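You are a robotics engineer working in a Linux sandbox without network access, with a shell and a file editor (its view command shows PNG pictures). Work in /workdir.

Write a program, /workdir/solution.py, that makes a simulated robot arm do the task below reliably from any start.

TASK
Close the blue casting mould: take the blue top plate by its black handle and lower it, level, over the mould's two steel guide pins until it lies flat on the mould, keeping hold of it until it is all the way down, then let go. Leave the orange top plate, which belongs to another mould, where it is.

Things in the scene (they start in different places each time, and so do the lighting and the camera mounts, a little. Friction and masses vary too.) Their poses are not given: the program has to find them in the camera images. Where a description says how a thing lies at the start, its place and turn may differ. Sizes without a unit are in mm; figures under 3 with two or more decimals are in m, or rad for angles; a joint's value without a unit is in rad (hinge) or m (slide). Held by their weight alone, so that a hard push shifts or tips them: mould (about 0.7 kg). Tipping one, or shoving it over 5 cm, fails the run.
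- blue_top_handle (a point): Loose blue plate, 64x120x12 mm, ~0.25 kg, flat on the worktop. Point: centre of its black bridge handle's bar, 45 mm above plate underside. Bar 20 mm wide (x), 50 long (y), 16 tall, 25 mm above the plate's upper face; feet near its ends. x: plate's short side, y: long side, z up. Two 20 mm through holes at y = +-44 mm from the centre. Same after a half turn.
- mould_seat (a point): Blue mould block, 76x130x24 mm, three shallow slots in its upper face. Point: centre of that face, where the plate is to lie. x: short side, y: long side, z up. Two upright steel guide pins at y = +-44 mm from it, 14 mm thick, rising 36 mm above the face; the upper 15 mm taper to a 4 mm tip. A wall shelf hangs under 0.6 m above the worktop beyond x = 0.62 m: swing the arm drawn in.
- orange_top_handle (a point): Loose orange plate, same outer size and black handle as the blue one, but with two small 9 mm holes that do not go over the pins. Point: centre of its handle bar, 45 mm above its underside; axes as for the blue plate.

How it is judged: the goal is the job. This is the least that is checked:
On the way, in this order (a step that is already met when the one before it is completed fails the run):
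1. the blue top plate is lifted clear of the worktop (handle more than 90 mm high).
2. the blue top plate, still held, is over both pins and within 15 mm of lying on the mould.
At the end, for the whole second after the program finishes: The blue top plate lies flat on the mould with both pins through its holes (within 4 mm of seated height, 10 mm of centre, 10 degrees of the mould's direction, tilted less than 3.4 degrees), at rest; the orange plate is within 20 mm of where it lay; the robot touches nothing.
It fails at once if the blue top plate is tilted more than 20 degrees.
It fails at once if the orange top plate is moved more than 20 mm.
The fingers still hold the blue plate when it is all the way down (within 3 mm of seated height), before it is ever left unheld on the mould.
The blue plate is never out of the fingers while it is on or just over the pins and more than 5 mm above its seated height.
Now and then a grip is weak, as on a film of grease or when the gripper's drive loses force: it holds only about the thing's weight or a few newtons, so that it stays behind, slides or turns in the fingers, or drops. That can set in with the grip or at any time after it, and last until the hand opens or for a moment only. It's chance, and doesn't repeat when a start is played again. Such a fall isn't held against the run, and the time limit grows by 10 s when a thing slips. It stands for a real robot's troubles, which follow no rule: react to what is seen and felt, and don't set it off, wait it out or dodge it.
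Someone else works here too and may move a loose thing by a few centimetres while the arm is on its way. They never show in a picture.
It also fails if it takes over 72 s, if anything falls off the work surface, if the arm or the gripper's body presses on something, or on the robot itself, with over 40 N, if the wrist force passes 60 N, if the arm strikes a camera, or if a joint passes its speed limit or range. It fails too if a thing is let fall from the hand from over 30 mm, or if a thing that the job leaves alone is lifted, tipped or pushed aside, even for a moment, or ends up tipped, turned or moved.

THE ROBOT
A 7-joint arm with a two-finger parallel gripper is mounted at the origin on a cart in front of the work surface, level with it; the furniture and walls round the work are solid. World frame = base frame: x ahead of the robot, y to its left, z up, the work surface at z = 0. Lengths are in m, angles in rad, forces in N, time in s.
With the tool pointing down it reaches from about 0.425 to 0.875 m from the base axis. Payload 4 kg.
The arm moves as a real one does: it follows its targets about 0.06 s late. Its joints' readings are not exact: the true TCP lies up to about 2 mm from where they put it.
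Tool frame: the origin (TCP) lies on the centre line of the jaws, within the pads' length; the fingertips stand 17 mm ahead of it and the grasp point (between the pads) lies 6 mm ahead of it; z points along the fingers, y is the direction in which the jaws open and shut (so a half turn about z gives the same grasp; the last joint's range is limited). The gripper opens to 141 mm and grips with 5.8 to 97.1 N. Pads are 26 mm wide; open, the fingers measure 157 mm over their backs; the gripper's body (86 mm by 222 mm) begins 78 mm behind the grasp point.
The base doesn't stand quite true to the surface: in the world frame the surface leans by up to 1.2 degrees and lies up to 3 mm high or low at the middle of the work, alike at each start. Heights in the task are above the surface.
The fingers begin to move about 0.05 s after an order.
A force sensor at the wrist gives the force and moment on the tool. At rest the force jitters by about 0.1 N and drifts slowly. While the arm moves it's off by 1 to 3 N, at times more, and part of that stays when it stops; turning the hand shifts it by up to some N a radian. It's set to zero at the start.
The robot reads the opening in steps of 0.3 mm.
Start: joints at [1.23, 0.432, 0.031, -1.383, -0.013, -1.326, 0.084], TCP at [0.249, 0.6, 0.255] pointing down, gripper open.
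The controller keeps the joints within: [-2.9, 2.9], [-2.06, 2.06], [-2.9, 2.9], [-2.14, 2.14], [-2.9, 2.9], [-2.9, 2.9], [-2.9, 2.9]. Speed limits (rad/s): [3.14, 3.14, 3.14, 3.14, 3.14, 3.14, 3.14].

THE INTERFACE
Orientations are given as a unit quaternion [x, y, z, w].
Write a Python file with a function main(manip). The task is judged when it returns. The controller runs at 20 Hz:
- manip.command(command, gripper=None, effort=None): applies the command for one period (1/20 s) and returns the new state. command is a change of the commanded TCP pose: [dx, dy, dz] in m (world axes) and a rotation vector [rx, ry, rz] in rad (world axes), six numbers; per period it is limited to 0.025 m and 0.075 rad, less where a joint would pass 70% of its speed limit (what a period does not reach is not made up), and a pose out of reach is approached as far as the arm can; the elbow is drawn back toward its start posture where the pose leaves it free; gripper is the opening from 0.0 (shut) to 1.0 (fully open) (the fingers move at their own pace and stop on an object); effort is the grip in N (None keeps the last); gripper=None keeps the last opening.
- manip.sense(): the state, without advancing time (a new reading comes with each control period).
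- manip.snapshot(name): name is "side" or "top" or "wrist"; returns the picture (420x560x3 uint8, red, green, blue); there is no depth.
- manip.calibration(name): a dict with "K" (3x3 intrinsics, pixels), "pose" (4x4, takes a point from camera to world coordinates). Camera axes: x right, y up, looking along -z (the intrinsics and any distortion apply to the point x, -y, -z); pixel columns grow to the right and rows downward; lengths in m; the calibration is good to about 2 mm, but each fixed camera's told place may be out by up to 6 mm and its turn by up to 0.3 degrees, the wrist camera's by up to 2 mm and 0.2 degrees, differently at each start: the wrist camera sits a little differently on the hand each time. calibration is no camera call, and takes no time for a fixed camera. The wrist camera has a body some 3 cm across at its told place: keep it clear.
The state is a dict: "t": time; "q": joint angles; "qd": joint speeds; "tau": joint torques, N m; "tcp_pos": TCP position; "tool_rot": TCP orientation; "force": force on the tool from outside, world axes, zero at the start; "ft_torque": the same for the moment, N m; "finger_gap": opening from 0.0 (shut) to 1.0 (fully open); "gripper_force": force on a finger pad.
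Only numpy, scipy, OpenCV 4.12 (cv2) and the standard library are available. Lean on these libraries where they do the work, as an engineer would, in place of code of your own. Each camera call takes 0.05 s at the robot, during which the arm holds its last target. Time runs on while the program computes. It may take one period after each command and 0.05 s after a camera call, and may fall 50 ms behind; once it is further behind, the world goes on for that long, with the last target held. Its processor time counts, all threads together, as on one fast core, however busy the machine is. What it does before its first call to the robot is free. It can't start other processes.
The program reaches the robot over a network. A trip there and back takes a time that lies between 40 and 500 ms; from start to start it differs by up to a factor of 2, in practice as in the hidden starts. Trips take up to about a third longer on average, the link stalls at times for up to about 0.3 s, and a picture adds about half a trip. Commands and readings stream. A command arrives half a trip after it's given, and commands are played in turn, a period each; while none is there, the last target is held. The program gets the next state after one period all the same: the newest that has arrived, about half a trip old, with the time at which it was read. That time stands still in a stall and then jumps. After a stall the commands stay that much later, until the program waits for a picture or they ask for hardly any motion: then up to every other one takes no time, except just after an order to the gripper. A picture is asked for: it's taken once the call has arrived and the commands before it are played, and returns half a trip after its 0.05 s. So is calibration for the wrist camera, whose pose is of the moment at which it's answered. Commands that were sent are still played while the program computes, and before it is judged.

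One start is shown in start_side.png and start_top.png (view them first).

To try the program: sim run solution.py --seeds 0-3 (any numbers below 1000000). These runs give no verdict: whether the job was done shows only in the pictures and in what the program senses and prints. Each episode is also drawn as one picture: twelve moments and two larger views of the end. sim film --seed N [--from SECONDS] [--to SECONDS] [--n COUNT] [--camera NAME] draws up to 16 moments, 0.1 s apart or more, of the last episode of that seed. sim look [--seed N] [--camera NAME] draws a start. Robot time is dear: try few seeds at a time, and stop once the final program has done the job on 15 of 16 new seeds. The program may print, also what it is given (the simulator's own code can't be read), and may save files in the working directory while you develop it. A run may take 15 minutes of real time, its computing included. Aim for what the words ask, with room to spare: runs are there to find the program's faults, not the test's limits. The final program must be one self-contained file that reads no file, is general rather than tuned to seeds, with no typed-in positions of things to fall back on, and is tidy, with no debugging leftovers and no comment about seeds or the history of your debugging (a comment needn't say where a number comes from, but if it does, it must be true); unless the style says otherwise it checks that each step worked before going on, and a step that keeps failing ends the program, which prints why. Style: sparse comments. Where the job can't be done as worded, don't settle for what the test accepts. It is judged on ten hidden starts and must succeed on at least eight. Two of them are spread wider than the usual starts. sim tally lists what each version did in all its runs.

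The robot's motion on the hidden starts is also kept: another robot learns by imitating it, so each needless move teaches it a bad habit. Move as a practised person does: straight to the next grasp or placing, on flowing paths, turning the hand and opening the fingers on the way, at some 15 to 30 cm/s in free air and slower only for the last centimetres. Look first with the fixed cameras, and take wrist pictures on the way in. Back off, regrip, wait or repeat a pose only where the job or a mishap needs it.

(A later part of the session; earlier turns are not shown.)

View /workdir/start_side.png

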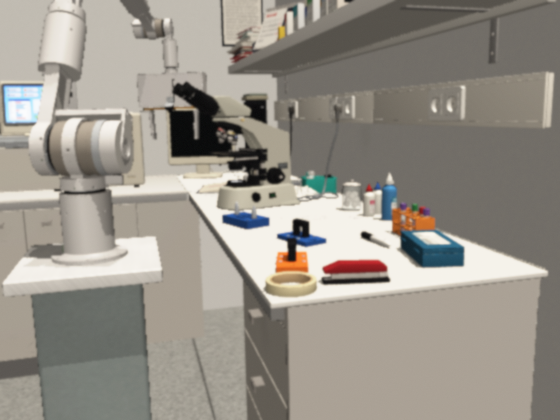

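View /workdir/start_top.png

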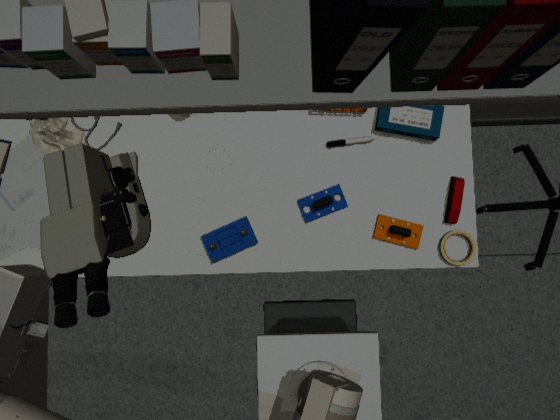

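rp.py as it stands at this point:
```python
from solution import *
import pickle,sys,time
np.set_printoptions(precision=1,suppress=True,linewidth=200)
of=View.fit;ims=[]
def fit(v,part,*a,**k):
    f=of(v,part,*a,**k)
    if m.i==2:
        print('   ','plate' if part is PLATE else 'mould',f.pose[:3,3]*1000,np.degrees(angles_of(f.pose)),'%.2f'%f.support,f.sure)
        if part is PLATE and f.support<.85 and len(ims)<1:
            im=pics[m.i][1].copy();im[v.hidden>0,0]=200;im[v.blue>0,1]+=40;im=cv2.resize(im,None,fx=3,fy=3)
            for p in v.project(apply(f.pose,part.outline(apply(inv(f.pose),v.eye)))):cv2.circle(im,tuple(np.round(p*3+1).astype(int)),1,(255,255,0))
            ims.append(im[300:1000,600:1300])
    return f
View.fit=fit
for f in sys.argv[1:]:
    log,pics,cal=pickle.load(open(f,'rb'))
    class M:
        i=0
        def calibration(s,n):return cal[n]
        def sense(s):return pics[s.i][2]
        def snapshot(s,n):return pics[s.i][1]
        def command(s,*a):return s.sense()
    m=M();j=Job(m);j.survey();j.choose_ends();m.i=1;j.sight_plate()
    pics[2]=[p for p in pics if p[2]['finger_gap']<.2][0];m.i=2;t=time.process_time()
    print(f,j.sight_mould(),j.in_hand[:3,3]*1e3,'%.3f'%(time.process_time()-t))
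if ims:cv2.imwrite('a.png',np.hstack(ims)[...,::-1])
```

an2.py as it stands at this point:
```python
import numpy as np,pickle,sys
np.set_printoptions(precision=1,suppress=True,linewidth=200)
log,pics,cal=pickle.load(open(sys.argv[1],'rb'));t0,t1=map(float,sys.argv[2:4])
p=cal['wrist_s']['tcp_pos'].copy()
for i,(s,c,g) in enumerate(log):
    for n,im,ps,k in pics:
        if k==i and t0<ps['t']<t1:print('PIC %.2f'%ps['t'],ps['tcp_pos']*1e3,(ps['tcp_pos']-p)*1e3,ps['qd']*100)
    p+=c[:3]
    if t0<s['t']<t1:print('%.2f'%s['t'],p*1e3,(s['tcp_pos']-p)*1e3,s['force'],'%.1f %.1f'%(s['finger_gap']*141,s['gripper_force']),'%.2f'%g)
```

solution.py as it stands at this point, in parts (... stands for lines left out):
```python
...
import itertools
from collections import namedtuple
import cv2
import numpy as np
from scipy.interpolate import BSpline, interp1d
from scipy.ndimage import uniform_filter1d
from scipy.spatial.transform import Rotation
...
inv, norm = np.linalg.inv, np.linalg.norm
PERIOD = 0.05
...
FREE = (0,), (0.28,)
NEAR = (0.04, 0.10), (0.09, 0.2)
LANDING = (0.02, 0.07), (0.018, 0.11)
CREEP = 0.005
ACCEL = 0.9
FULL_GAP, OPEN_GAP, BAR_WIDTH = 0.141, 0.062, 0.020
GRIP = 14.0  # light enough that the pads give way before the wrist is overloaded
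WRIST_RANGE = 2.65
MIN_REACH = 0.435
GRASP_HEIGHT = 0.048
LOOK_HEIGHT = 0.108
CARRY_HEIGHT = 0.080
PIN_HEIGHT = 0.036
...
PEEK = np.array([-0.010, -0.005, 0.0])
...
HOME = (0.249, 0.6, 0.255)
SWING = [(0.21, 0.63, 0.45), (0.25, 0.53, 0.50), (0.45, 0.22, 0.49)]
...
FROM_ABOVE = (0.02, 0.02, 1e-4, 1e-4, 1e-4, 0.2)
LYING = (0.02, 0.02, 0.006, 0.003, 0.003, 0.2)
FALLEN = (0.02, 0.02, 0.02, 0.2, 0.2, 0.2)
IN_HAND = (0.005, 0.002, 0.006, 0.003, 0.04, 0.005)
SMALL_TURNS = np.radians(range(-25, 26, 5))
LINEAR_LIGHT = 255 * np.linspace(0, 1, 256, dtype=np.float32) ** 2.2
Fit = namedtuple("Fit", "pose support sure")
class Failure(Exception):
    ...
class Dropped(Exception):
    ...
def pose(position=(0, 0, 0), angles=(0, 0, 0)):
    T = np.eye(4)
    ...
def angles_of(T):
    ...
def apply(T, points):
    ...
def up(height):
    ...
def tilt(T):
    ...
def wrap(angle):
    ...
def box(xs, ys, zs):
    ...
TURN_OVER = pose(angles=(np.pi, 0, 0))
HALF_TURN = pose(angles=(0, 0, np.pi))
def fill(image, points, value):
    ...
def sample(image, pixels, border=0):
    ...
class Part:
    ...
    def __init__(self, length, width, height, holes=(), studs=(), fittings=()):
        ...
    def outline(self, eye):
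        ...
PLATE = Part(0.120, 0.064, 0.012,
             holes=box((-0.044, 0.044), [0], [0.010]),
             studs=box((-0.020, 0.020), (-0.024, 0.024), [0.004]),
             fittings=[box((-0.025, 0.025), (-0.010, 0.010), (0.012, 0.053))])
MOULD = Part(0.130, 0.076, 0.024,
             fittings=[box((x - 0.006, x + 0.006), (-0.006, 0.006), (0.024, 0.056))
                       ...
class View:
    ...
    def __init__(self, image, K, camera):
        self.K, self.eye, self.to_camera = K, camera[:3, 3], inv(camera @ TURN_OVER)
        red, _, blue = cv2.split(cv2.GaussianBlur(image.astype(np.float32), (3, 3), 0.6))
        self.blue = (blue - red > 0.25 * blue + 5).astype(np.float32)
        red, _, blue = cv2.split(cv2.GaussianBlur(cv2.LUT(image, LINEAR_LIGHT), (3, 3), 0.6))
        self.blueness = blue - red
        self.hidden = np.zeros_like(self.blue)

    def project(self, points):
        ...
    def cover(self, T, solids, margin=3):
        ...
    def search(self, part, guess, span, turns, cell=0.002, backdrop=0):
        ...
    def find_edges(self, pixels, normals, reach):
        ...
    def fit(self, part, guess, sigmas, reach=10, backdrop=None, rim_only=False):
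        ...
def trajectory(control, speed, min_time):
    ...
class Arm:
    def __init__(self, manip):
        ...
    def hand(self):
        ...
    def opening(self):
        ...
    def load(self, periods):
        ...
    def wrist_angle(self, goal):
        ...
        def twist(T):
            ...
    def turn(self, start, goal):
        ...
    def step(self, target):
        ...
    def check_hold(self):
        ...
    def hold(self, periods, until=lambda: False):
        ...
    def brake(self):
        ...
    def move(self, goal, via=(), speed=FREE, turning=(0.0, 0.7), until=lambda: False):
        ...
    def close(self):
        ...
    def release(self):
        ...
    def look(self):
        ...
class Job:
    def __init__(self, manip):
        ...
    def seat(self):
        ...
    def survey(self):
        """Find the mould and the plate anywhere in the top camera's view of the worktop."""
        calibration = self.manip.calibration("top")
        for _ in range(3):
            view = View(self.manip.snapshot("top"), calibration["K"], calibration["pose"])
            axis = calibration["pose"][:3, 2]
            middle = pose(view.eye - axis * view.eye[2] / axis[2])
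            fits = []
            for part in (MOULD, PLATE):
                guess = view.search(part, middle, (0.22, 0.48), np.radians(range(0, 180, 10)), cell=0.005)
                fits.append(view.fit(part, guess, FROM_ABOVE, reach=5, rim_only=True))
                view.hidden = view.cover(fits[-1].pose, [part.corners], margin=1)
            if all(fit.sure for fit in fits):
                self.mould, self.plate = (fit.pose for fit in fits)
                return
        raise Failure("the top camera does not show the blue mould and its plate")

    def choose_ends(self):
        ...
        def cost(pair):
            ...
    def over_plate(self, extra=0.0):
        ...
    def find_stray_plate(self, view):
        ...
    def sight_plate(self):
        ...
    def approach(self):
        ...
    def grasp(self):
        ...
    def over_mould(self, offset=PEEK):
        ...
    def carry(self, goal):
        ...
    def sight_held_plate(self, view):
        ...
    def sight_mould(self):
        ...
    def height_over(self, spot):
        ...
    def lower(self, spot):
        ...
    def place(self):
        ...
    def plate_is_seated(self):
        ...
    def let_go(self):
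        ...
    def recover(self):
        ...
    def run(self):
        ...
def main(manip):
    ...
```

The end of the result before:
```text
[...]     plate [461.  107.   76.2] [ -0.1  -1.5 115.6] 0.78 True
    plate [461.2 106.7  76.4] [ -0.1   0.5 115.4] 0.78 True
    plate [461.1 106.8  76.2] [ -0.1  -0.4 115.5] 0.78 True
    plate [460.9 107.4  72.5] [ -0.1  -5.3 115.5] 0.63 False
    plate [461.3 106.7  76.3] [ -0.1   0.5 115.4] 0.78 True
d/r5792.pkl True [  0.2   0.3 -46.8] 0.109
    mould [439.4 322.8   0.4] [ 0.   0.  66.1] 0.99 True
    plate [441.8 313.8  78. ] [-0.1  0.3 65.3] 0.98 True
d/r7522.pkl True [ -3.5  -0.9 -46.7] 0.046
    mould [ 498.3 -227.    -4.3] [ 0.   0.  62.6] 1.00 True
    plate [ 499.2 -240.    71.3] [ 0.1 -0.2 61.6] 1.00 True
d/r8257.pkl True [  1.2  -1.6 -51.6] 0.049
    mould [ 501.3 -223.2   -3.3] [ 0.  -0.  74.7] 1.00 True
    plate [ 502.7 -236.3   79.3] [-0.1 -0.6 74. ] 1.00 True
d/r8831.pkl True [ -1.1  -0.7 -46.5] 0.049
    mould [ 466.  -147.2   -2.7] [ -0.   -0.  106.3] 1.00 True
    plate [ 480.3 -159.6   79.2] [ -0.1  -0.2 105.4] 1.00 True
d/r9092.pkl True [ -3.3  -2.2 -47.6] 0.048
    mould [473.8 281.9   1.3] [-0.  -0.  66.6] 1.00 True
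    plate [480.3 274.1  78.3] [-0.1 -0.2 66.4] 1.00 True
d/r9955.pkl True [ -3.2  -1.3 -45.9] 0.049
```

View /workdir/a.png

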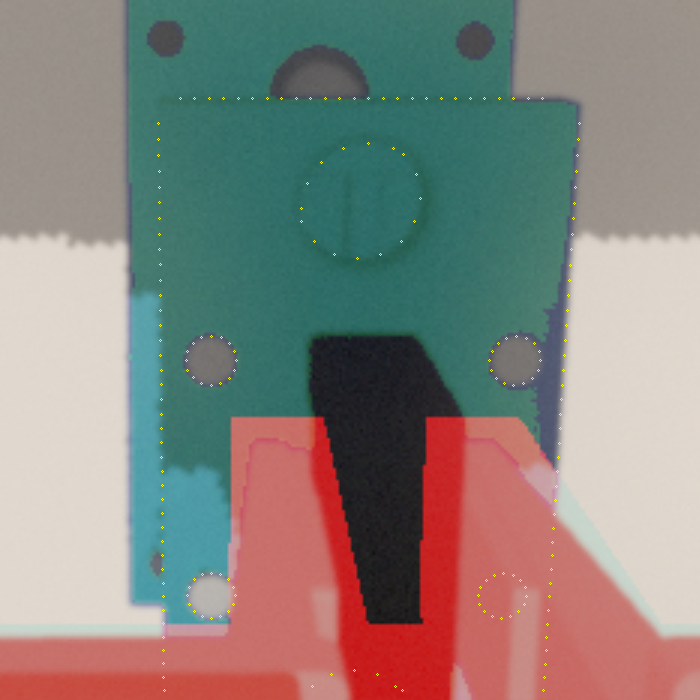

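```bash
cd /workdir; python3 - <<'E'
s=open('solution.py').read()
a='''        self.blue = (blue - red > 0.25 * blue + 5).astype(np.float32)
'''
assert a in s
s=s.replace(a,'''        bright = red > red.mean()
        white_balance = np.median(blue[bright][::9] / red[bright][::9])
        self.blue = (blue - white_balance * red > 0.18 * blue + 6).astype(np.float32)
''')
open('solution.py','w').write(s)
E
OMP_NUM_THREADS=1 python3 rp.py d/r*.pkl | grep -v mould; python3 - <<'E'
from solution import *
import pickle,glob
rows=[]
for f in sorted(glob.glob('d/r*.pkl')):
    log,pics,cal=pickle.load(open(f,'rb'));r=[]
    for p in(pics[0],pics[1],pics[2],pics[-1]):
        v=View(p[1],np.eye(3),np.eye(4));im=p[1].copy();im[v.blue>0,1]+=70
        r.append(cv2.resize(im[90:300,140:480],(190,120)) if p[0]=='top' else im[100:340,220:410])
    rows.append(np.vstack(r))
cv2.imwrite('a.png',np.hstack(rows)[...,::-1])
E
```

View /workdir/a.png

```text
    plate [ 491.9 -192.1   83.4] [-0.1 -0.2 82.7] 1.00 True
d/r1057.pkl True [ -0.2  -1.6 -47. ] 0.055
    plate [501.5 335.   76.4] [ -0.1  -0.  106. ] 1.00 True
d/r1529.pkl True [ -1.7  -0.5 -47. ] 0.056
    plate [465.6 -27.4  77.3] [-0.1 -0.7 94.6] 1.00 True
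d/r2202.pkl True [ -3.   -1.  -47.2] 0.049
    plate [ 525.4 -111.    79.7] [-0.1 -0.6 77.4] 0.96 True
d/r3217.pkl True [ -0.1  -1.2 -47.2] 0.055
    plate [461.  107.   76.5] [ -0.1  -0.7 115.5] 1.00 True
d/r5792.pkl True [  0.4   0.3 -46.6] 0.053
    plate [441.8 313.8  78. ] [-0.1  0.4 65.3] 0.98 True
d/r7522.pkl True [ -3.5  -0.9 -46.7] 0.048
    plate [ 499.2 -240.    71.3] [ 0.1 -0.2 61.6] 1.00 True
d/r8257.pkl True [  1.2  -1.6 -51.6] 0.052
    plate [ 502.7 -236.2   79.4] [-0.1 -0.7 74. ] 1.00 True
d/r8831.pkl True [ -1.1  -0.7 -46.4] 0.053
    plate [ 480.3 -159.6   79.4] [ -0.1  -0.1 105.4] 1.00 True
d/r9092.pkl True [ -3.3  -2.2 -47.4] 0.057
    plate [480.3 274.1  78.3] [-0.1 -0.2 66.4] 1.00 True
d/r9955.pkl True [ -3.2  -1.3 -45.9] 0.049
```

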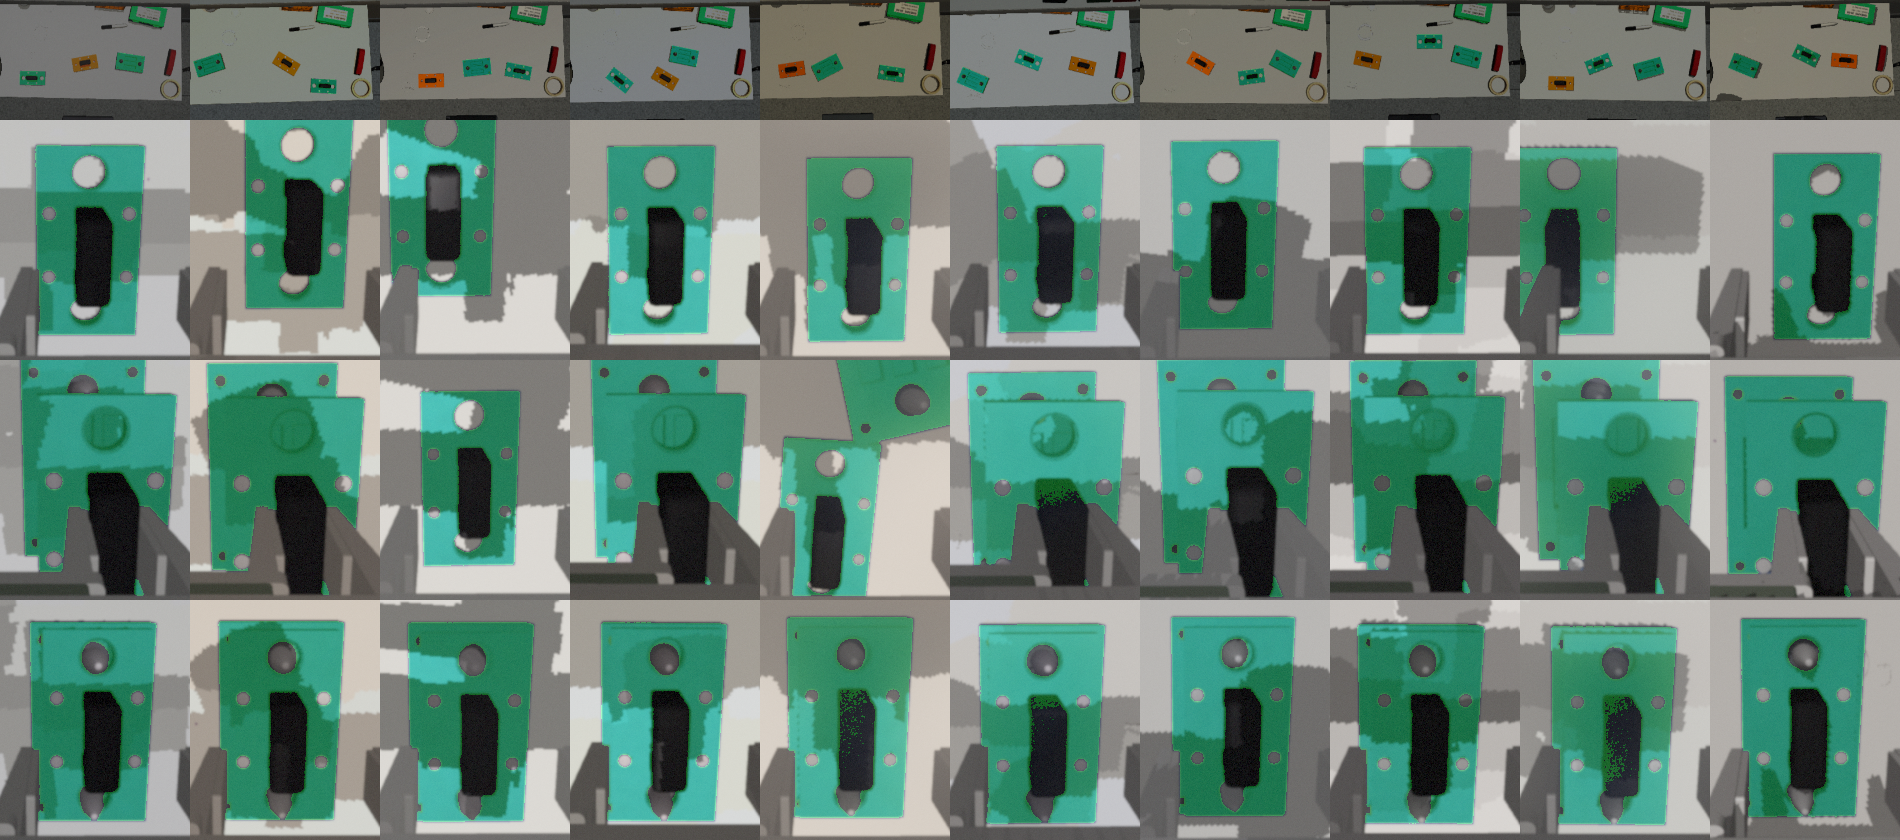

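```bash
cd /workdir; sed -i 's/0.18 \* blue + 6/0.16 * blue + 9/; s/(0.22, 0.48)/(0.22, 0.52)/' solution.py; mkdir -p tops; for s in $(seq 100 123); do f=$(sim look --seed $s --camera top | sed 's/picture: //'); cp $f tops/$s.png; done; python3 - <<'E'
from solution import *
import pickle,glob
log,pics,cal=pickle.load(open('d/r8257.pkl','rb'));out=[]
for f in sorted(glob.glob('tops/*.png')):
    im=cv2.imread(f)[...,::-1].copy()
    class M:
        def calibration(s,n):return cal[n]
        def sense(s):return pics[0][2]
        def snapshot(s,n):return im
    j=Job(M())
    try:j.survey();j.choose_ends()
    except Failure as e:print(f,e);continue
    print(f,*[(T[:2,3].round(2),round(np.degrees(angles_of(T)[2])),round(float(j.arm.wrist_angle(T)),2)) for T in(j.plate,j.mould)])
    v=View(im,cal['top']['K'],cal['top']['pose']);im=cv2.convertScaleAbs(im,alpha=1.5)
    for T,P,c in((j.plate,PLATE,(255,255,0)),(j.mould,MOULD,(255,0,255))):cv2.polylines(im,[cv2.convexHull(v.project(apply(T,P.corners)).round().astype('i4'))],1,c)
    out.append(im[100:280,110:490])
cv2.imwrite('a.png',np.vstack([np.hstack(out[i:i+4]) for i in range(0,len(out)-3,4)])[...,::-1])
E
mk(){ (cat solution.py hooks.py inj.py; echo "AT,LEN=$1,$2") > inj_$1.py; sim run inj_$1.py --seeds $3; }
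mk 60 3 2
(cat solution.py hooks.py; cat <<'E'
_a=Job.grasp
def g(j):
    if not hasattr(j,'once'):j.once=1;j.plate=j.plate@pose((0,0,.010),(0,.1,0))
    _a(j)
Job.grasp=g
E
) > inj_shallow.py; sim run inj_shallow.py --seeds 5
```

View /workdir/a.png

```text
tops/100.png (array([0.51, 0.37]), 140, -1.73) (array([ 0.5 , -0.19]), 63, -1.38)
tops/101.png (array([0.42, 0.08]), 81, -1.15) (array([ 0.45, -0.12]), 94, -1.83)
tops/102.png (array([ 0.59, -0.13]), 95, -1.79) (array([ 0.45, -0.09]), 80, -1.51)
tops/103.png (array([0.42, 0.15]), 89, -1.13) (array([ 0.43, -0.2 ]), 111, -2.29)
tops/104.png (array([ 0.45, -0.12]), 94, -1.82) (array([0.53, 0.17]), 69, -0.81)
tops/105.png (array([0.49, 0.24]), 98, -1.16) (array([0.55, 0.05]), 92, -1.44)
tops/106.png (array([0.49, 0.12]), 47, -0.5) (array([ 0.39, -0.11]), 87, -1.72)
tops/107.png (array([0.48, 0.06]), 135, -2.15) (array([ 0.44, -0.11]), 105, -1.98)
tops/108.png (array([ 0.56, -0.05]), 117, -2.05) (array([ 0.43, -0.13]), 80, -1.61)
tops/109.png (array([0.44, 0.17]), 87, -1.07) (array([ 0.52, -0.14]), 80, -1.58)
tops/110.png (array([0.4 , 0.31]), 108, -1.14) (array([ 0.54, -0.1 ]), 89, -1.65)
tops/111.png (array([0.43, 0.28]), 117, -1.38) (array([ 0.45, -0.17]), 100, -2.03)
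tops/112.png (array([ 0.45, -0.19]), 84, -1.79) (array([0.45, 0.2 ]), 63, -0.6)
tops/113.png (array([ 0.53, -0.11]), 70, -1.34) (array([0.49, 0.15]), 95, -1.27)
tops/114.png (array([0.44, 0.14]), 87, -1.13) (array([ 0.46, -0.08]), 101, -1.85)
tops/115.png (array([ 0.46, -0.12]), 87, -1.68) (array([0.55, 0.1 ]), 109, -1.64)
tops/116.png (array([ 0.46, -0.  ]), 103, -1.72) (array([ 0.49, -0.18]), 115, -2.26)
tops/117.png (array([ 0.53, -0.05]), 77, -1.35) (array([0.43, 0.29]), 81, -0.74)
tops/118.png (array([0.48, 0.03]), 128, -2.08) (array([0.55, 0.38]), 73, -0.58)
tops/119.png (array([0.43, 0.19]), 77, -0.83) (array([ 0.51, -0.08]), 71, -1.32)
tops/120.png (array([0.47, 0.  ]), 74, -1.21) (array([0.42, 0.31]), 99, -1.02)
tops/121.png (array([0.43, 0.07]), 72, -0.99) (array([0.5 , 0.23]), 95, -1.14)
tops/122.png (array([0.47, 0.12]), 65, -0.81) (array([ 0.51, -0.15]), 75, -1.52)
tops/123.png (array([ 0.57, -0.03]), 80, -1.36) (array([0.52, 0.13]), 71, -0.9)
seed 2: ran (23.73 s, 0.42 s of it while the program computed)
  peaks (forces smoothed over 0.04 s; joint_speed as a share of its limit): {'wrist_N': 51.46, 'joint_speed': 0.19}; upsets: ['blue_top was moved 19 mm at 4.8 s']
  printed:
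          mould [480.1 287.    0. ] [-0.   0.  66.6] 1.00 True
          plate [517.6 -12.6   0. ] [ 0.  -0.  62.4] 1.00 True
          plate [530.5 -20.2  -4.3] [-0.  -0.  62.6] 0.98 True
    5.68 approach None err [0.7 3.1 0.9] F [ 1.  -0.9 -0.1]
    7.71 grasp None err [ 0.2  0.2 -0.6] F [0.5 0.  3.3]
    9.85 carry None err [  5.1 -28.7   3.4] F [ 0.8  1.  -2.8]
          mould [473.4 281.8   0.7] [-0.  -0.  66.6] 1.00 True
          plate [480.1 274.2  78.3] [-0.1 -0.3 66.4] 1.00 True
    INJECT 11.25 [478.6 280.9 121.5]
    the plate slipped out of the fingers, fetching it again
          plate [476.5 280.   24.2] [ 0.  -0.  66.6] 1.00 True
    13.43 recover None err [0.3 0.2 0.6] F [ 0.5 -0.4  0. ]
    15.48 grasp None err [-0.3 -0.5  0.5] F [ 0.6 -0.6  0.3]
    16.43 carry None err [  2.5   9.2 -10.1] F [ 0.9 -0.3 -1.9]
          mould [474.2 281.    1.5] [-0.  -0.  66.5] 1.00 True
          plate [475.7 270.7  82.3] [-0.1 -0.4 66.4] 1.00 True
          plate [475.1 281.7  25.5] [-0.1 -0.5 66.4] 1.00 True
    20.30 lower True err [0.6 0.3 1.5] F [-1.3 -1.9 18. ] inhand [  0.8  -0.9 -52. ] [ 0.  -1.2  0.1] h 0.0
          plate [475.1 281.8  25. ] [ 0.  -0.  66.4] 1.00 True
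    22.19 let_go None err [ 0.1 -0.   0.2] F [ 0.6 -0.4 -0. ]
    the mould is closed
    d/r9955.pkl weak []
seed 2 drawn, picture: /workdir/pics/film_17_2.png
1 run
seed 5: ran (28.42 s, 0.36 s of it while the program computed)
  peaks (forces smoothed over 0.04 s; joint_speed as a share of its limit): {'wrist_N': 16.22, 'joint_speed': 0.4}
  printed:
          mould [ 519.8 -101.8   -0. ] [-0.   0.  77.5] 1.00 True
          plate [412.2 209.5  -0. ] [-0.   0.  50.7] 1.00 True
          plate [413.6 210.2  -1.8] [ 0.  -0.  50.9] 0.99 True
    5.35 approach None err [0.9 0.2 1.2] F [ 1.  -0.2  0. ]
    7.26 grasp None err [0.3 0.4 0.3] F [ 0.6 -0.5  1.7]
    9.45 carry None err [-9.3 17.5  2.7] F [ 0.6 -0.9 -3.9]
          mould [524.2 -95.   -3.6] [ 0.  -0.  78.2] 1.00 True
          plate [ 525.5 -110.2   70.4] [-0.1 -5.4 77.3] 0.99 True
    the plate shifted in the fingers, setting it down for a new grip
    11.99 carry None err [  7.4 -23.4   2.1] F [ 1.4  0.6 -3.5]
    15.00 lower True err [0.6 0.2 2.8] F [ 0.4 -0.4  3.4] inhand [  0.6  -1.1 -56.6] [ 0.  -5.5 -0.1] h 1.8
          plate [413.7 209.8  -2.1] [ 0.  -0.1 50.8] 0.98 True
    16.88 let_go None err [0.1 0.1 0.1] F [ 1.  -0.2 -0.2]
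    18.89 grasp None err [ 0.4 -0.1  0.5] F [0.5 0.3 0.4]
    21.07 carry None err [-10.3  19.2   1.6] F [ 1.  -2.6 -2.9]
          mould [524.2 -95.3  -3. ] [-0.  -0.  78.2] 0.99 True
          plate [ 528.8 -103.5   78.5] [-0.1 -0.4 78.1] 0.94 True
    25.02 lower True err [ 0.4 -0.   2.8] F [-1.2 -2.5  2.2] inhand [  0.5  -1.1 -46.5] [ 0.  -0.5 -0.1] h -0.5
          plate [525.1 -95.   20.1] [-0.  -0.  77.8] 1.00 True
    26.92 let_go None err [ 0.  -0.1  0.2] F [ 0.7 -0.3 -0.3]
    the mould is closed
    d/r3217.pkl weak []
seed 5 drawn, picture: /workdir/pics/film_18_5.png
1 run
```

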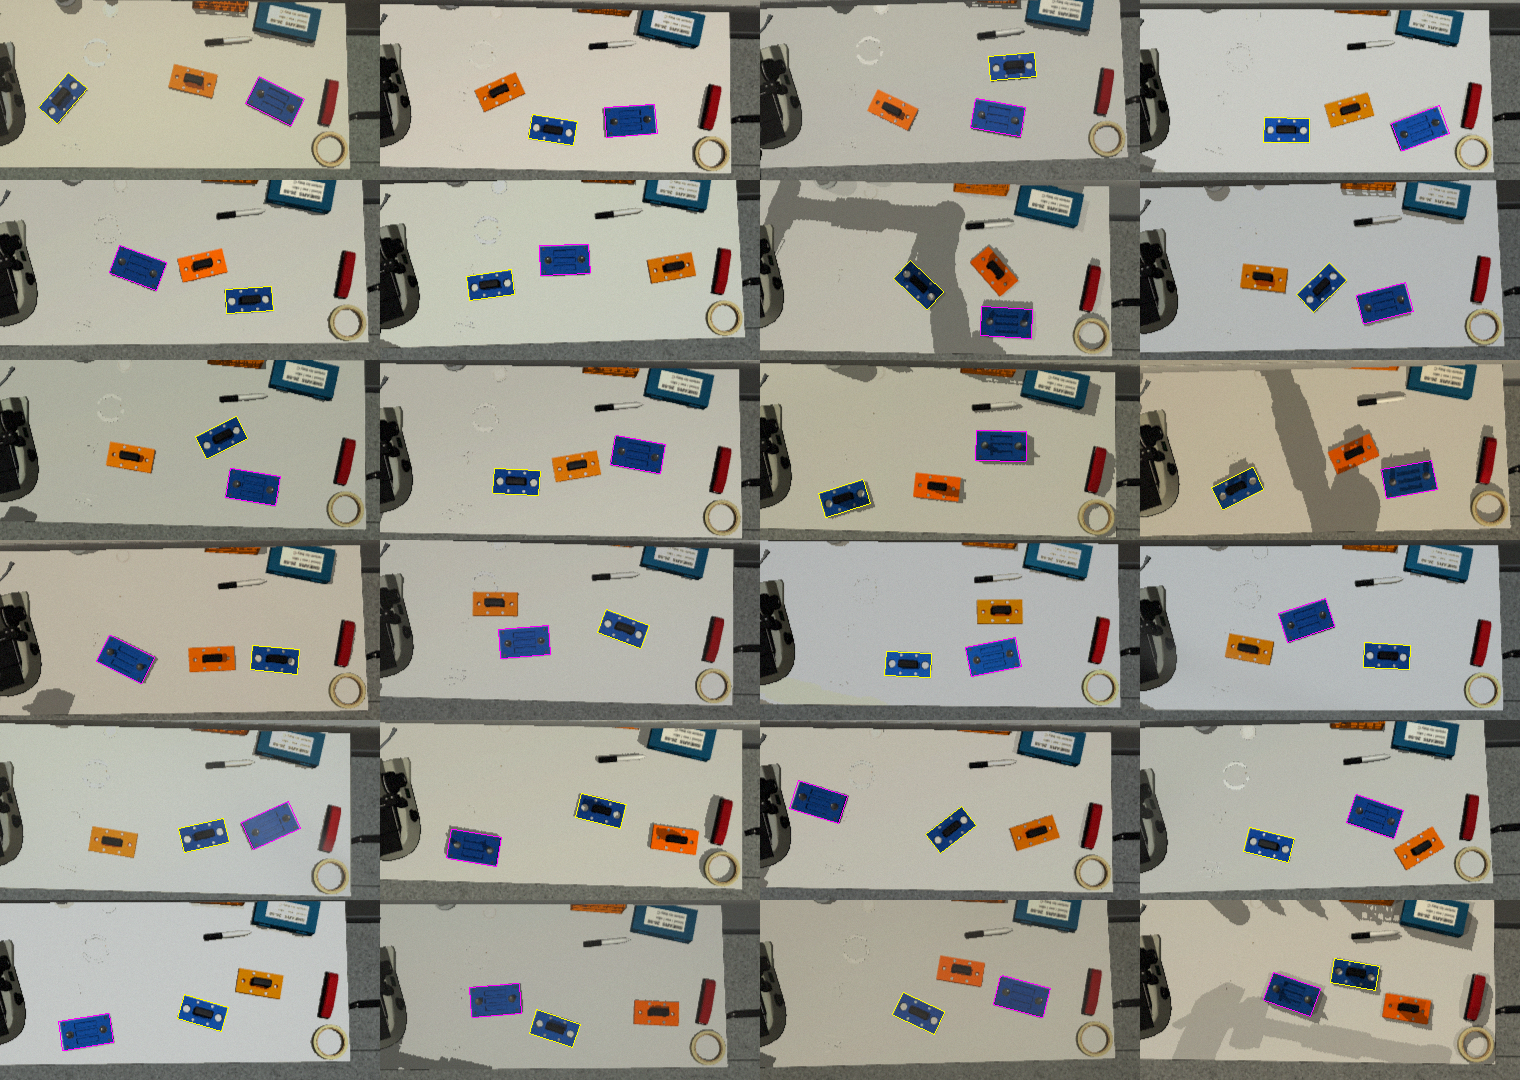

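```bash
cd /workdir; python3 an2.py d/r9955.pkl 10.3 12.8; echo; python3 an2.py d/r9955.pkl 16.9 20.5
```

```text
PIC 10.51 [480.3 277.7 124.1] [ 2.6 -1.   0.1] [ 0.6 -0.   0.2 -0.2  0.2 -0.5  0. ]
10.60 [477.7 278.8 124. ] [ 2.6 -1.   0.1] [ 0.5 -0.3 -2.8] 19.9 14.0 0.00
10.65 [477.3 279.3 123.9] [ 3.2 -1.7  0.2] [ 0.9 -0.3 -2.9] 19.9 14.0 0.00
10.70 [476.7 280.2 123.7] [ 4.  -2.9  0.5] [ 1.2  0.1 -2.9] 19.9 14.0 0.00
10.75 [475.8 281.5 123.2] [ 5.1 -4.5  1. ] [ 0.9 -0.1 -3.1] 19.9 14.0 0.00
10.80 [474.8 282.9 122.3] [ 6.2 -6.1  1.9] [ 0.7 -0.4 -2.5] 19.9 14.0 0.00
10.85 [473.8 284.3 120.9] [ 7.3 -7.7  3.3] [ 0.8 -0.5 -2.8] 19.9 14.0 0.00
10.90 [472.8 285.6 119.1] [ 8.3 -9.3  5.1] [ 0.9 -0.3 -2.5] 19.9 14.0 0.00
10.95 [471.9 286.9 117. ] [  9.2 -10.7   7.2] [ 0.6 -0.4 -2.6] 19.9 14.0 0.00
11.00 [471.3 287.8 114.7] [  9.9 -11.8   9.5] [ 1.  -0.4 -2.8] 19.9 14.0 0.00
11.06 [471.  288.2 112.1] [ 10.1 -12.1  12. ] [ 0.9 -0.7 -2.6] 19.9 14.0 0.00
11.11 [470.9 288.3 109.6] [  9.8 -11.6  14.2] [ 0.4 -0.5 -2.3] 19.9 14.0 0.00
11.16 [470.9 288.3 107.2] [  9.1 -10.6  16.1] [ 0.9 -0.3 -2.4] 19.9 14.0 0.00
11.20 [470.9 288.3 105. ] [ 8.4 -9.4 17.6] [ 0.8 -0.5 -2.1] 19.9 14.0 0.00
11.25 [470.9 288.3 103. ] [ 7.7 -7.4 18.5] [ 0.2 -0.6 -2.8] 19.9 14.0 0.00
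11.31 [470.9 288.3 101.2] [ 7.  -4.4 18.8] [ 1.  -0.6 -1.5] 19.9 14.0 0.16
11.34 [470.9 288.3  99.6] [ 6.1 -2.8 19.2] [ 0.8 -0.3 -2.4] 19.9 14.0 0.16
11.39 [470.9 288.3  98. ] [ 4.4 -0.7 18. ] [-1.4  1.7 -2.9] 19.9 14.0 0.16
11.44 [470.9 288.3  96.7] [ 3.8 -0.7 16.6] [ 0.9 -0.7 -2.6] 19.9 14.0 0.00
11.48 [470.9 288.3  95.4] [ 3.5 -1.  15.5] [ 0.7 -0.3 -2.8] 19.9 14.0 0.00
11.53 [470.9 288.3  94.2] [ 3.2 -1.  13.9] [ 0.7 -0.1 -3.2] 19.9 14.0 0.00
11.59 [470.9 288.3  93.2] [ 3.1 -1.3 12.2] [ 1.  -0.1 -3.2] 19.9 14.0 0.00
11.66 [470.9 288.3  92.2] [ 3.2 -1.8 10.6] [ 0.3 -0.3 -0.2] 20.5 0.0 0.00
11.71 [470.9 288.3  91.2] [ 3.7 -1.9 10.1] [ 1.  -0.2  0.5] 21.6 0.0 0.00
11.75 [470.9 288.3  90.3] [ 3.9 -2.   9.8] [ 1.2 -0.1  0.4] 21.9 0.0 0.00
11.81 [470.9 288.3  89.4] [ 3.9 -2.3  8.9] [ 0.9 -0.7  0.4] 21.3 0.0 0.00
11.86 [470.9 288.3  88.5] [ 3.9 -2.4  8.4] [ 1.1 -0.7  0.5] 17.2 0.3 0.00
11.91 [470.9 288.3  87.6] [ 3.2 -2.5  9.2] [-2.2  1.4 15.2] 11.4 9.3 0.00
11.94 [470.9 288.3  93.6] [ 3.5 -2.6  3.3] [-3.7  0.9 22.1] 6.9 10.8 0.00
11.95 [470.9 288.3  98.1] [ 3.5 -2.6 -1.2] [-3.9  1.2 23.5] 5.8 11.6 0.00
12.00 [470.9 288.3 101.1] [ 3.7 -2.3 -4.2] [-3.7 -0.5 26.7] 2.2 13.2 0.00
12.11 [470.9 288.3 102.6] [ 3.9 -2.2 -5.8] [-8.  -0.9 37.5] 0.8 18.9 0.00
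12.16 [470.9 288.3 102.7] [ 4.  -2.2 -6. ] [-8.9 -1.5 41.7] 0.8 20.9 0.44
12.20 [470.9 288.3 103.3] [ 4.1 -2.2 -6.6] [-10.4  -1.9  46.5] 0.8 23.3 0.44
12.24 [470.9 288.3 104.4] [ 4.2 -2.2 -7.8] [-11.2  -2.4  50.4] 0.8 25.3 0.44
12.28 [471.  288.3 106.5] [ 4.2 -2.2 -9.8] [-11.6  -2.3  51.1] 0.8 25.7 0.44
12.34 [471.1 288.4 109.6] [  4.   -2.2 -12.6] [-1.5  0.9 14.1] 0.6 7.1 0.44
12.39 [471.2 288.4 113.7] [  3.7  -2.2 -16.3] [ 1.7  1.5 -0.5] 0.6 0.3 0.44
12.45 [471.3 288.5 118.3] [  2.1  -3.8 -20. ] [ 0.6 -0.7  0.1] 0.6 0.0 0.44
12.51 [471.4 288.5 123.3] [  1.1  -4.8 -24.2] [ 0.6 -1.1  0.5] 1.1 0.0 0.44
12.55 [471.6 288.6 128. ] [  1.   -4.8 -28.6] [ 0.7 -0.9 -0.5] 4.4 0.0 0.44
12.57 [471.7 288.6 132. ] [  1.1  -4.7 -32.4] [ 0.9 -0.5 -0.6] 7.2 0.0 0.44
12.62 [471.7 288.6 135.2] [  1.4  -4.3 -34.3] [ 0.9 -0.6 -0.3] 13.6 0.0 0.44
12.65 [471.8 288.6 137.2] [  1.4  -4.2 -35.4] [ 0.7 -0.5 -0.3] 17.2 0.0 0.44
12.70 [471.8 288.7 138.4] [  1.6  -4.  -33.9] [ 0.9 -1.  -0.1] 24.1 0.0 0.44
12.78 [471.8 288.7 138.9] [  2.   -3.7 -28.4] [ 1.4  0.3 -0.5] 34.6 0.0 0.44

PIC 17.05 [474.7 271.1 129.4] [ 3.7 -2.3  0.4] [-0.1  0.   0.1 -0.2 -0.2 -0.3 -0.1]
17.14 [471.1 273.6 129. ] [ 3.5 -2.7  0.3] [ 0.9 -0.1 -2.9] 19.9 14.0 0.00
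17.24 [471.  274.2 128.7] [ 3.5 -3.3  0.4] [ 0.6 -0.2 -2.9] 19.9 14.0 0.00
17.27 [471.  275.2 128.2] [ 3.6 -4.4  0.9] [ 0.8 -0.3 -3. ] 19.9 14.0 0.00
17.32 [470.9 276.7 127.3] [ 3.6 -5.8  1.8] [ 0.6 -0.2 -2.9] 19.9 14.0 0.00
17.38 [470.8 278.3 126. ] [ 3.7 -7.4  3.1] [ 0.6 -0.2 -3. ] 19.9 14.0 0.00
17.44 [470.7 279.8 124.2] [ 3.8 -9.   5. ] [-0.2  0.3 -1.8] 19.9 14.0 0.00
17.49 [470.7 281.4 122.1] [  3.7 -10.7   7.1] [ 0.5 -0.5 -2.9] 19.9 14.0 0.00
17.54 [470.6 282.8 119.6] [  3.9 -12.1   9.6] [ 0.9 -0.3 -2.7] 19.9 14.0 0.00
17.57 [470.5 283.8 117. ] [  4.  -13.   12.2] [ 1.3 -0.1 -3.4] 19.9 14.0 0.00
17.62 [470.5 284.3 114.3] [  4.  -13.5  14.9] [ 0.6 -0.8 -2.4] 19.9 14.0 0.00
17.69 [470.5 284.4 111.7] [  3.8 -12.8  17.4] [ 0.6 -0.9 -2.1] 19.9 14.0 0.00
17.72 [470.5 284.4 109.3] [  3.7 -12.4  19.6] [ 0.9 -0.9 -1.6] 19.9 14.0 0.00
17.76 [470.5 284.4 107.2] [  3.4 -11.5  20.5] [ 0.6 -0.4 -3.2] 19.9 14.0 0.00
17.82 [470.5 284.4 105.2] [ 2.9 -9.9 20. ] [ 1.  -0.4 -2.3] 19.9 14.0 0.00
17.88 [470.5 284.4 103.4] [ 2.8 -8.  19.4] [ 0.6 -0.2 -2.6] 19.9 14.0 0.00
17.93 [470.5 284.4 101.7] [ 3.  -5.5 17.8] [ 0.1 -0.5 -2.6] 19.9 14.0 0.00
18.00 [470.5 284.4 100.2] [ 3.  -3.7 16.4] [ 0.  -0.3 -2.5] 19.9 14.0 0.00
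18.02 [470.5 284.4  98.8] [ 3.2 -3.4 16.7] [ 0.1 -0.9 -1.6] 19.9 14.0 0.00
18.07 [470.5 284.4  97.5] [ 3.8 -2.8 16.1] [ 0.7 -0.4 -2.6] 19.9 14.0 0.00
18.13 [470.5 284.4  96.4] [ 5.3 -1.5 14.6] [ 1.7  0.7 -2.9] 19.9 14.0 0.00
18.19 [470.5 284.4  95.3] [ 5.6 -1.2 13.3] [ 1.6 -0.5 -2.6] 19.9 14.0 0.00
18.24 [470.5 284.4  94.3] [ 5.2 -1.6 12. ] [ 1.4  0.  -2.7] 19.9 14.0 0.00
18.28 [470.5 284.4  93.3] [ 4.9 -1.8 11.2] [ 0.8 -0.1 -2.7] 19.9 14.0 0.00
18.34 [470.5 284.4  92.4] [ 4.6 -2.1  9.9] [ 1.4 -0.5 -3.1] 19.9 14.0 0.00
18.39 [470.5 284.4  91.5] [ 4.3 -2.3  9.2] [ 0.7 -0.6 -3.2] 19.9 14.0 0.00
18.43 [470.5 284.4  90.6] [ 4.2 -2.4  9. ] [ 0.5 -0.2 -2.5] 19.9 14.0 0.00
18.48 [470.5 284.4  89.8] [ 4.1 -2.5  8.5] [ 0.9  0.1 -3.1] 19.9 14.0 0.00
18.54 [470.5 284.4  88.9] [ 4.  -2.6  7.8] [ 0.6 -0.1 -3. ] 19.9 14.0 0.00
18.57 [470.5 284.4  88. ] [ 3.9 -2.7  7.9] [ 0.8  0.1 -3.2] 19.9 14.0 0.00
18.62 [470.5 284.4  87.1] [ 3.9 -2.7  7.7] [ 0.9 -0.5 -2.7] 19.9 14.0 0.00
18.69 [470.5 284.4  86.2] [ 3.8 -2.8  7.4] [ 0.9 -0.6 -2.6] 19.9 14.0 0.00
18.74 [470.5 284.4  85.3] [ 3.7 -2.7  7.6] [ 1.   0.3 -2.4] 19.9 14.0 0.00
18.78 [470.5 284.4  84.5] [ 3.7 -2.6  7.7] [ 1.1  0.1 -2.6] 19.9 14.0 0.00
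18.82 [470.5 284.4  83.6] [ 3.6 -2.6  8. ] [ 1.  -0.1 -2.7] 19.9 14.0 0.00
18.90 [470.5 284.4  82.7] [ 3.5 -2.6  7.3] [ 0.8 -0.2 -2.9] 19.9 14.0 0.00
18.94 [470.5 284.4  81.8] [ 3.4 -2.5  7.4] [ 0.8  0.1 -2.8] 19.9 14.0 0.00
18.97 [470.5 284.4  80.9] [ 3.4 -2.5  7.9] [ 0.8  0.1 -2.9] 19.9 14.0 0.00
18.97 [470.5 284.4  80. ] [ 3.4 -2.5  8.8] [ 0.8  0.1 -2.9] 19.9 14.0 0.00
18.97 [470.5 284.4  79.1] [ 3.4 -2.5  9.7] [ 0.8  0.1 -2.9] 19.9 14.0 0.00
19.15 [470.5 284.4  78.3] [ 3.3 -2.3  7.2] [ 0.7 -0.4 -2.5] 19.9 14.0 0.00
19.17 [470.5 284.4  77.4] [ 3.3 -2.3  7.8] [ 0.5 -0.3 -2.4] 19.9 14.0 0.00
19.22 [470.5 284.4  76.6] [ 3.3 -2.3  7.7] [ 0.7 -0.4 -2.9] 19.9 14.0 0.00
19.27 [470.5 284.4  75.8] [ 3.1 -2.4  7.7] [ 0.6 -0.7 -3.3] 19.9 14.0 0.00
19.32 [470.5 284.4  75.2] [ 3.1 -2.4  8.3] [ 0.8 -0.3 -2.5] 19.9 14.0 0.00
19.36 [470.5 284.4  74.7] [ 3.3 -2.3  8.7] [ 0.7 -0.3 -2.3] 19.9 14.0 0.00
19.44 [470.5 284.4  74.4] [ 3.4 -2.2  7.7] [ 1.1 -0.5 -3.1] 19.9 14.0 0.00
19.48 [470.5 284.4  74.2] [ 3.3 -2.3  7.3] [ 0.7 -0.4 -2.6] 19.9 14.0 0.00
19.52 [470.5 284.4  74. ] [ 3.2 -2.2  6.4] [ 0.7 -0.3 -2.7] 19.9 14.0 0.00
19.58 [470.5 284.4  74. ] [ 3.2 -2.3  5.5] [ 0.5 -0.3 -2.8] 19.9 14.0 0.00
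19.65 [470.5 284.4  74. ] [ 3.3 -2.3  4.6] [ 0.7 -1.1  1.2] 19.9 14.0 0.00
19.70 [470.5 284.4  74. ] [ 3.3 -2.3  4.1] [ 0.6 -1.3  1.8] 19.9 14.0 0.00
19.74 [470.5 284.4  76.3] [ 3.4 -2.4  1.5] [ 0.5 -0.6  7.3] 19.9 14.0 0.00
19.78 [470.5 284.4  76.3] [ 3.5 -2.4  1.4] [ 1.1 -1.6  9.5] 19.9 14.0 0.00
PIC 20.30 [474.1 282.   77.5] [ 3.6 -2.5  1.2] [ 0.1 -0.1  0.  -0.   0.2  0.1  0. ]
20.38 [470.5 284.4  76.3] [ 3.6 -2.5  1.2] [-1.4 -1.9 17.9] 19.9 14.0 0.44
20.42 [470.5 284.4  76.3] [ 3.6 -2.5  1.2] [-1.2 -1.9 17.8] 19.9 14.0 0.44
20.46 [470.5 284.4  76.3] [ 3.6 -2.5  1.2] [-1.2 -1.7 17.9] 19.9 14.0 0.44
```

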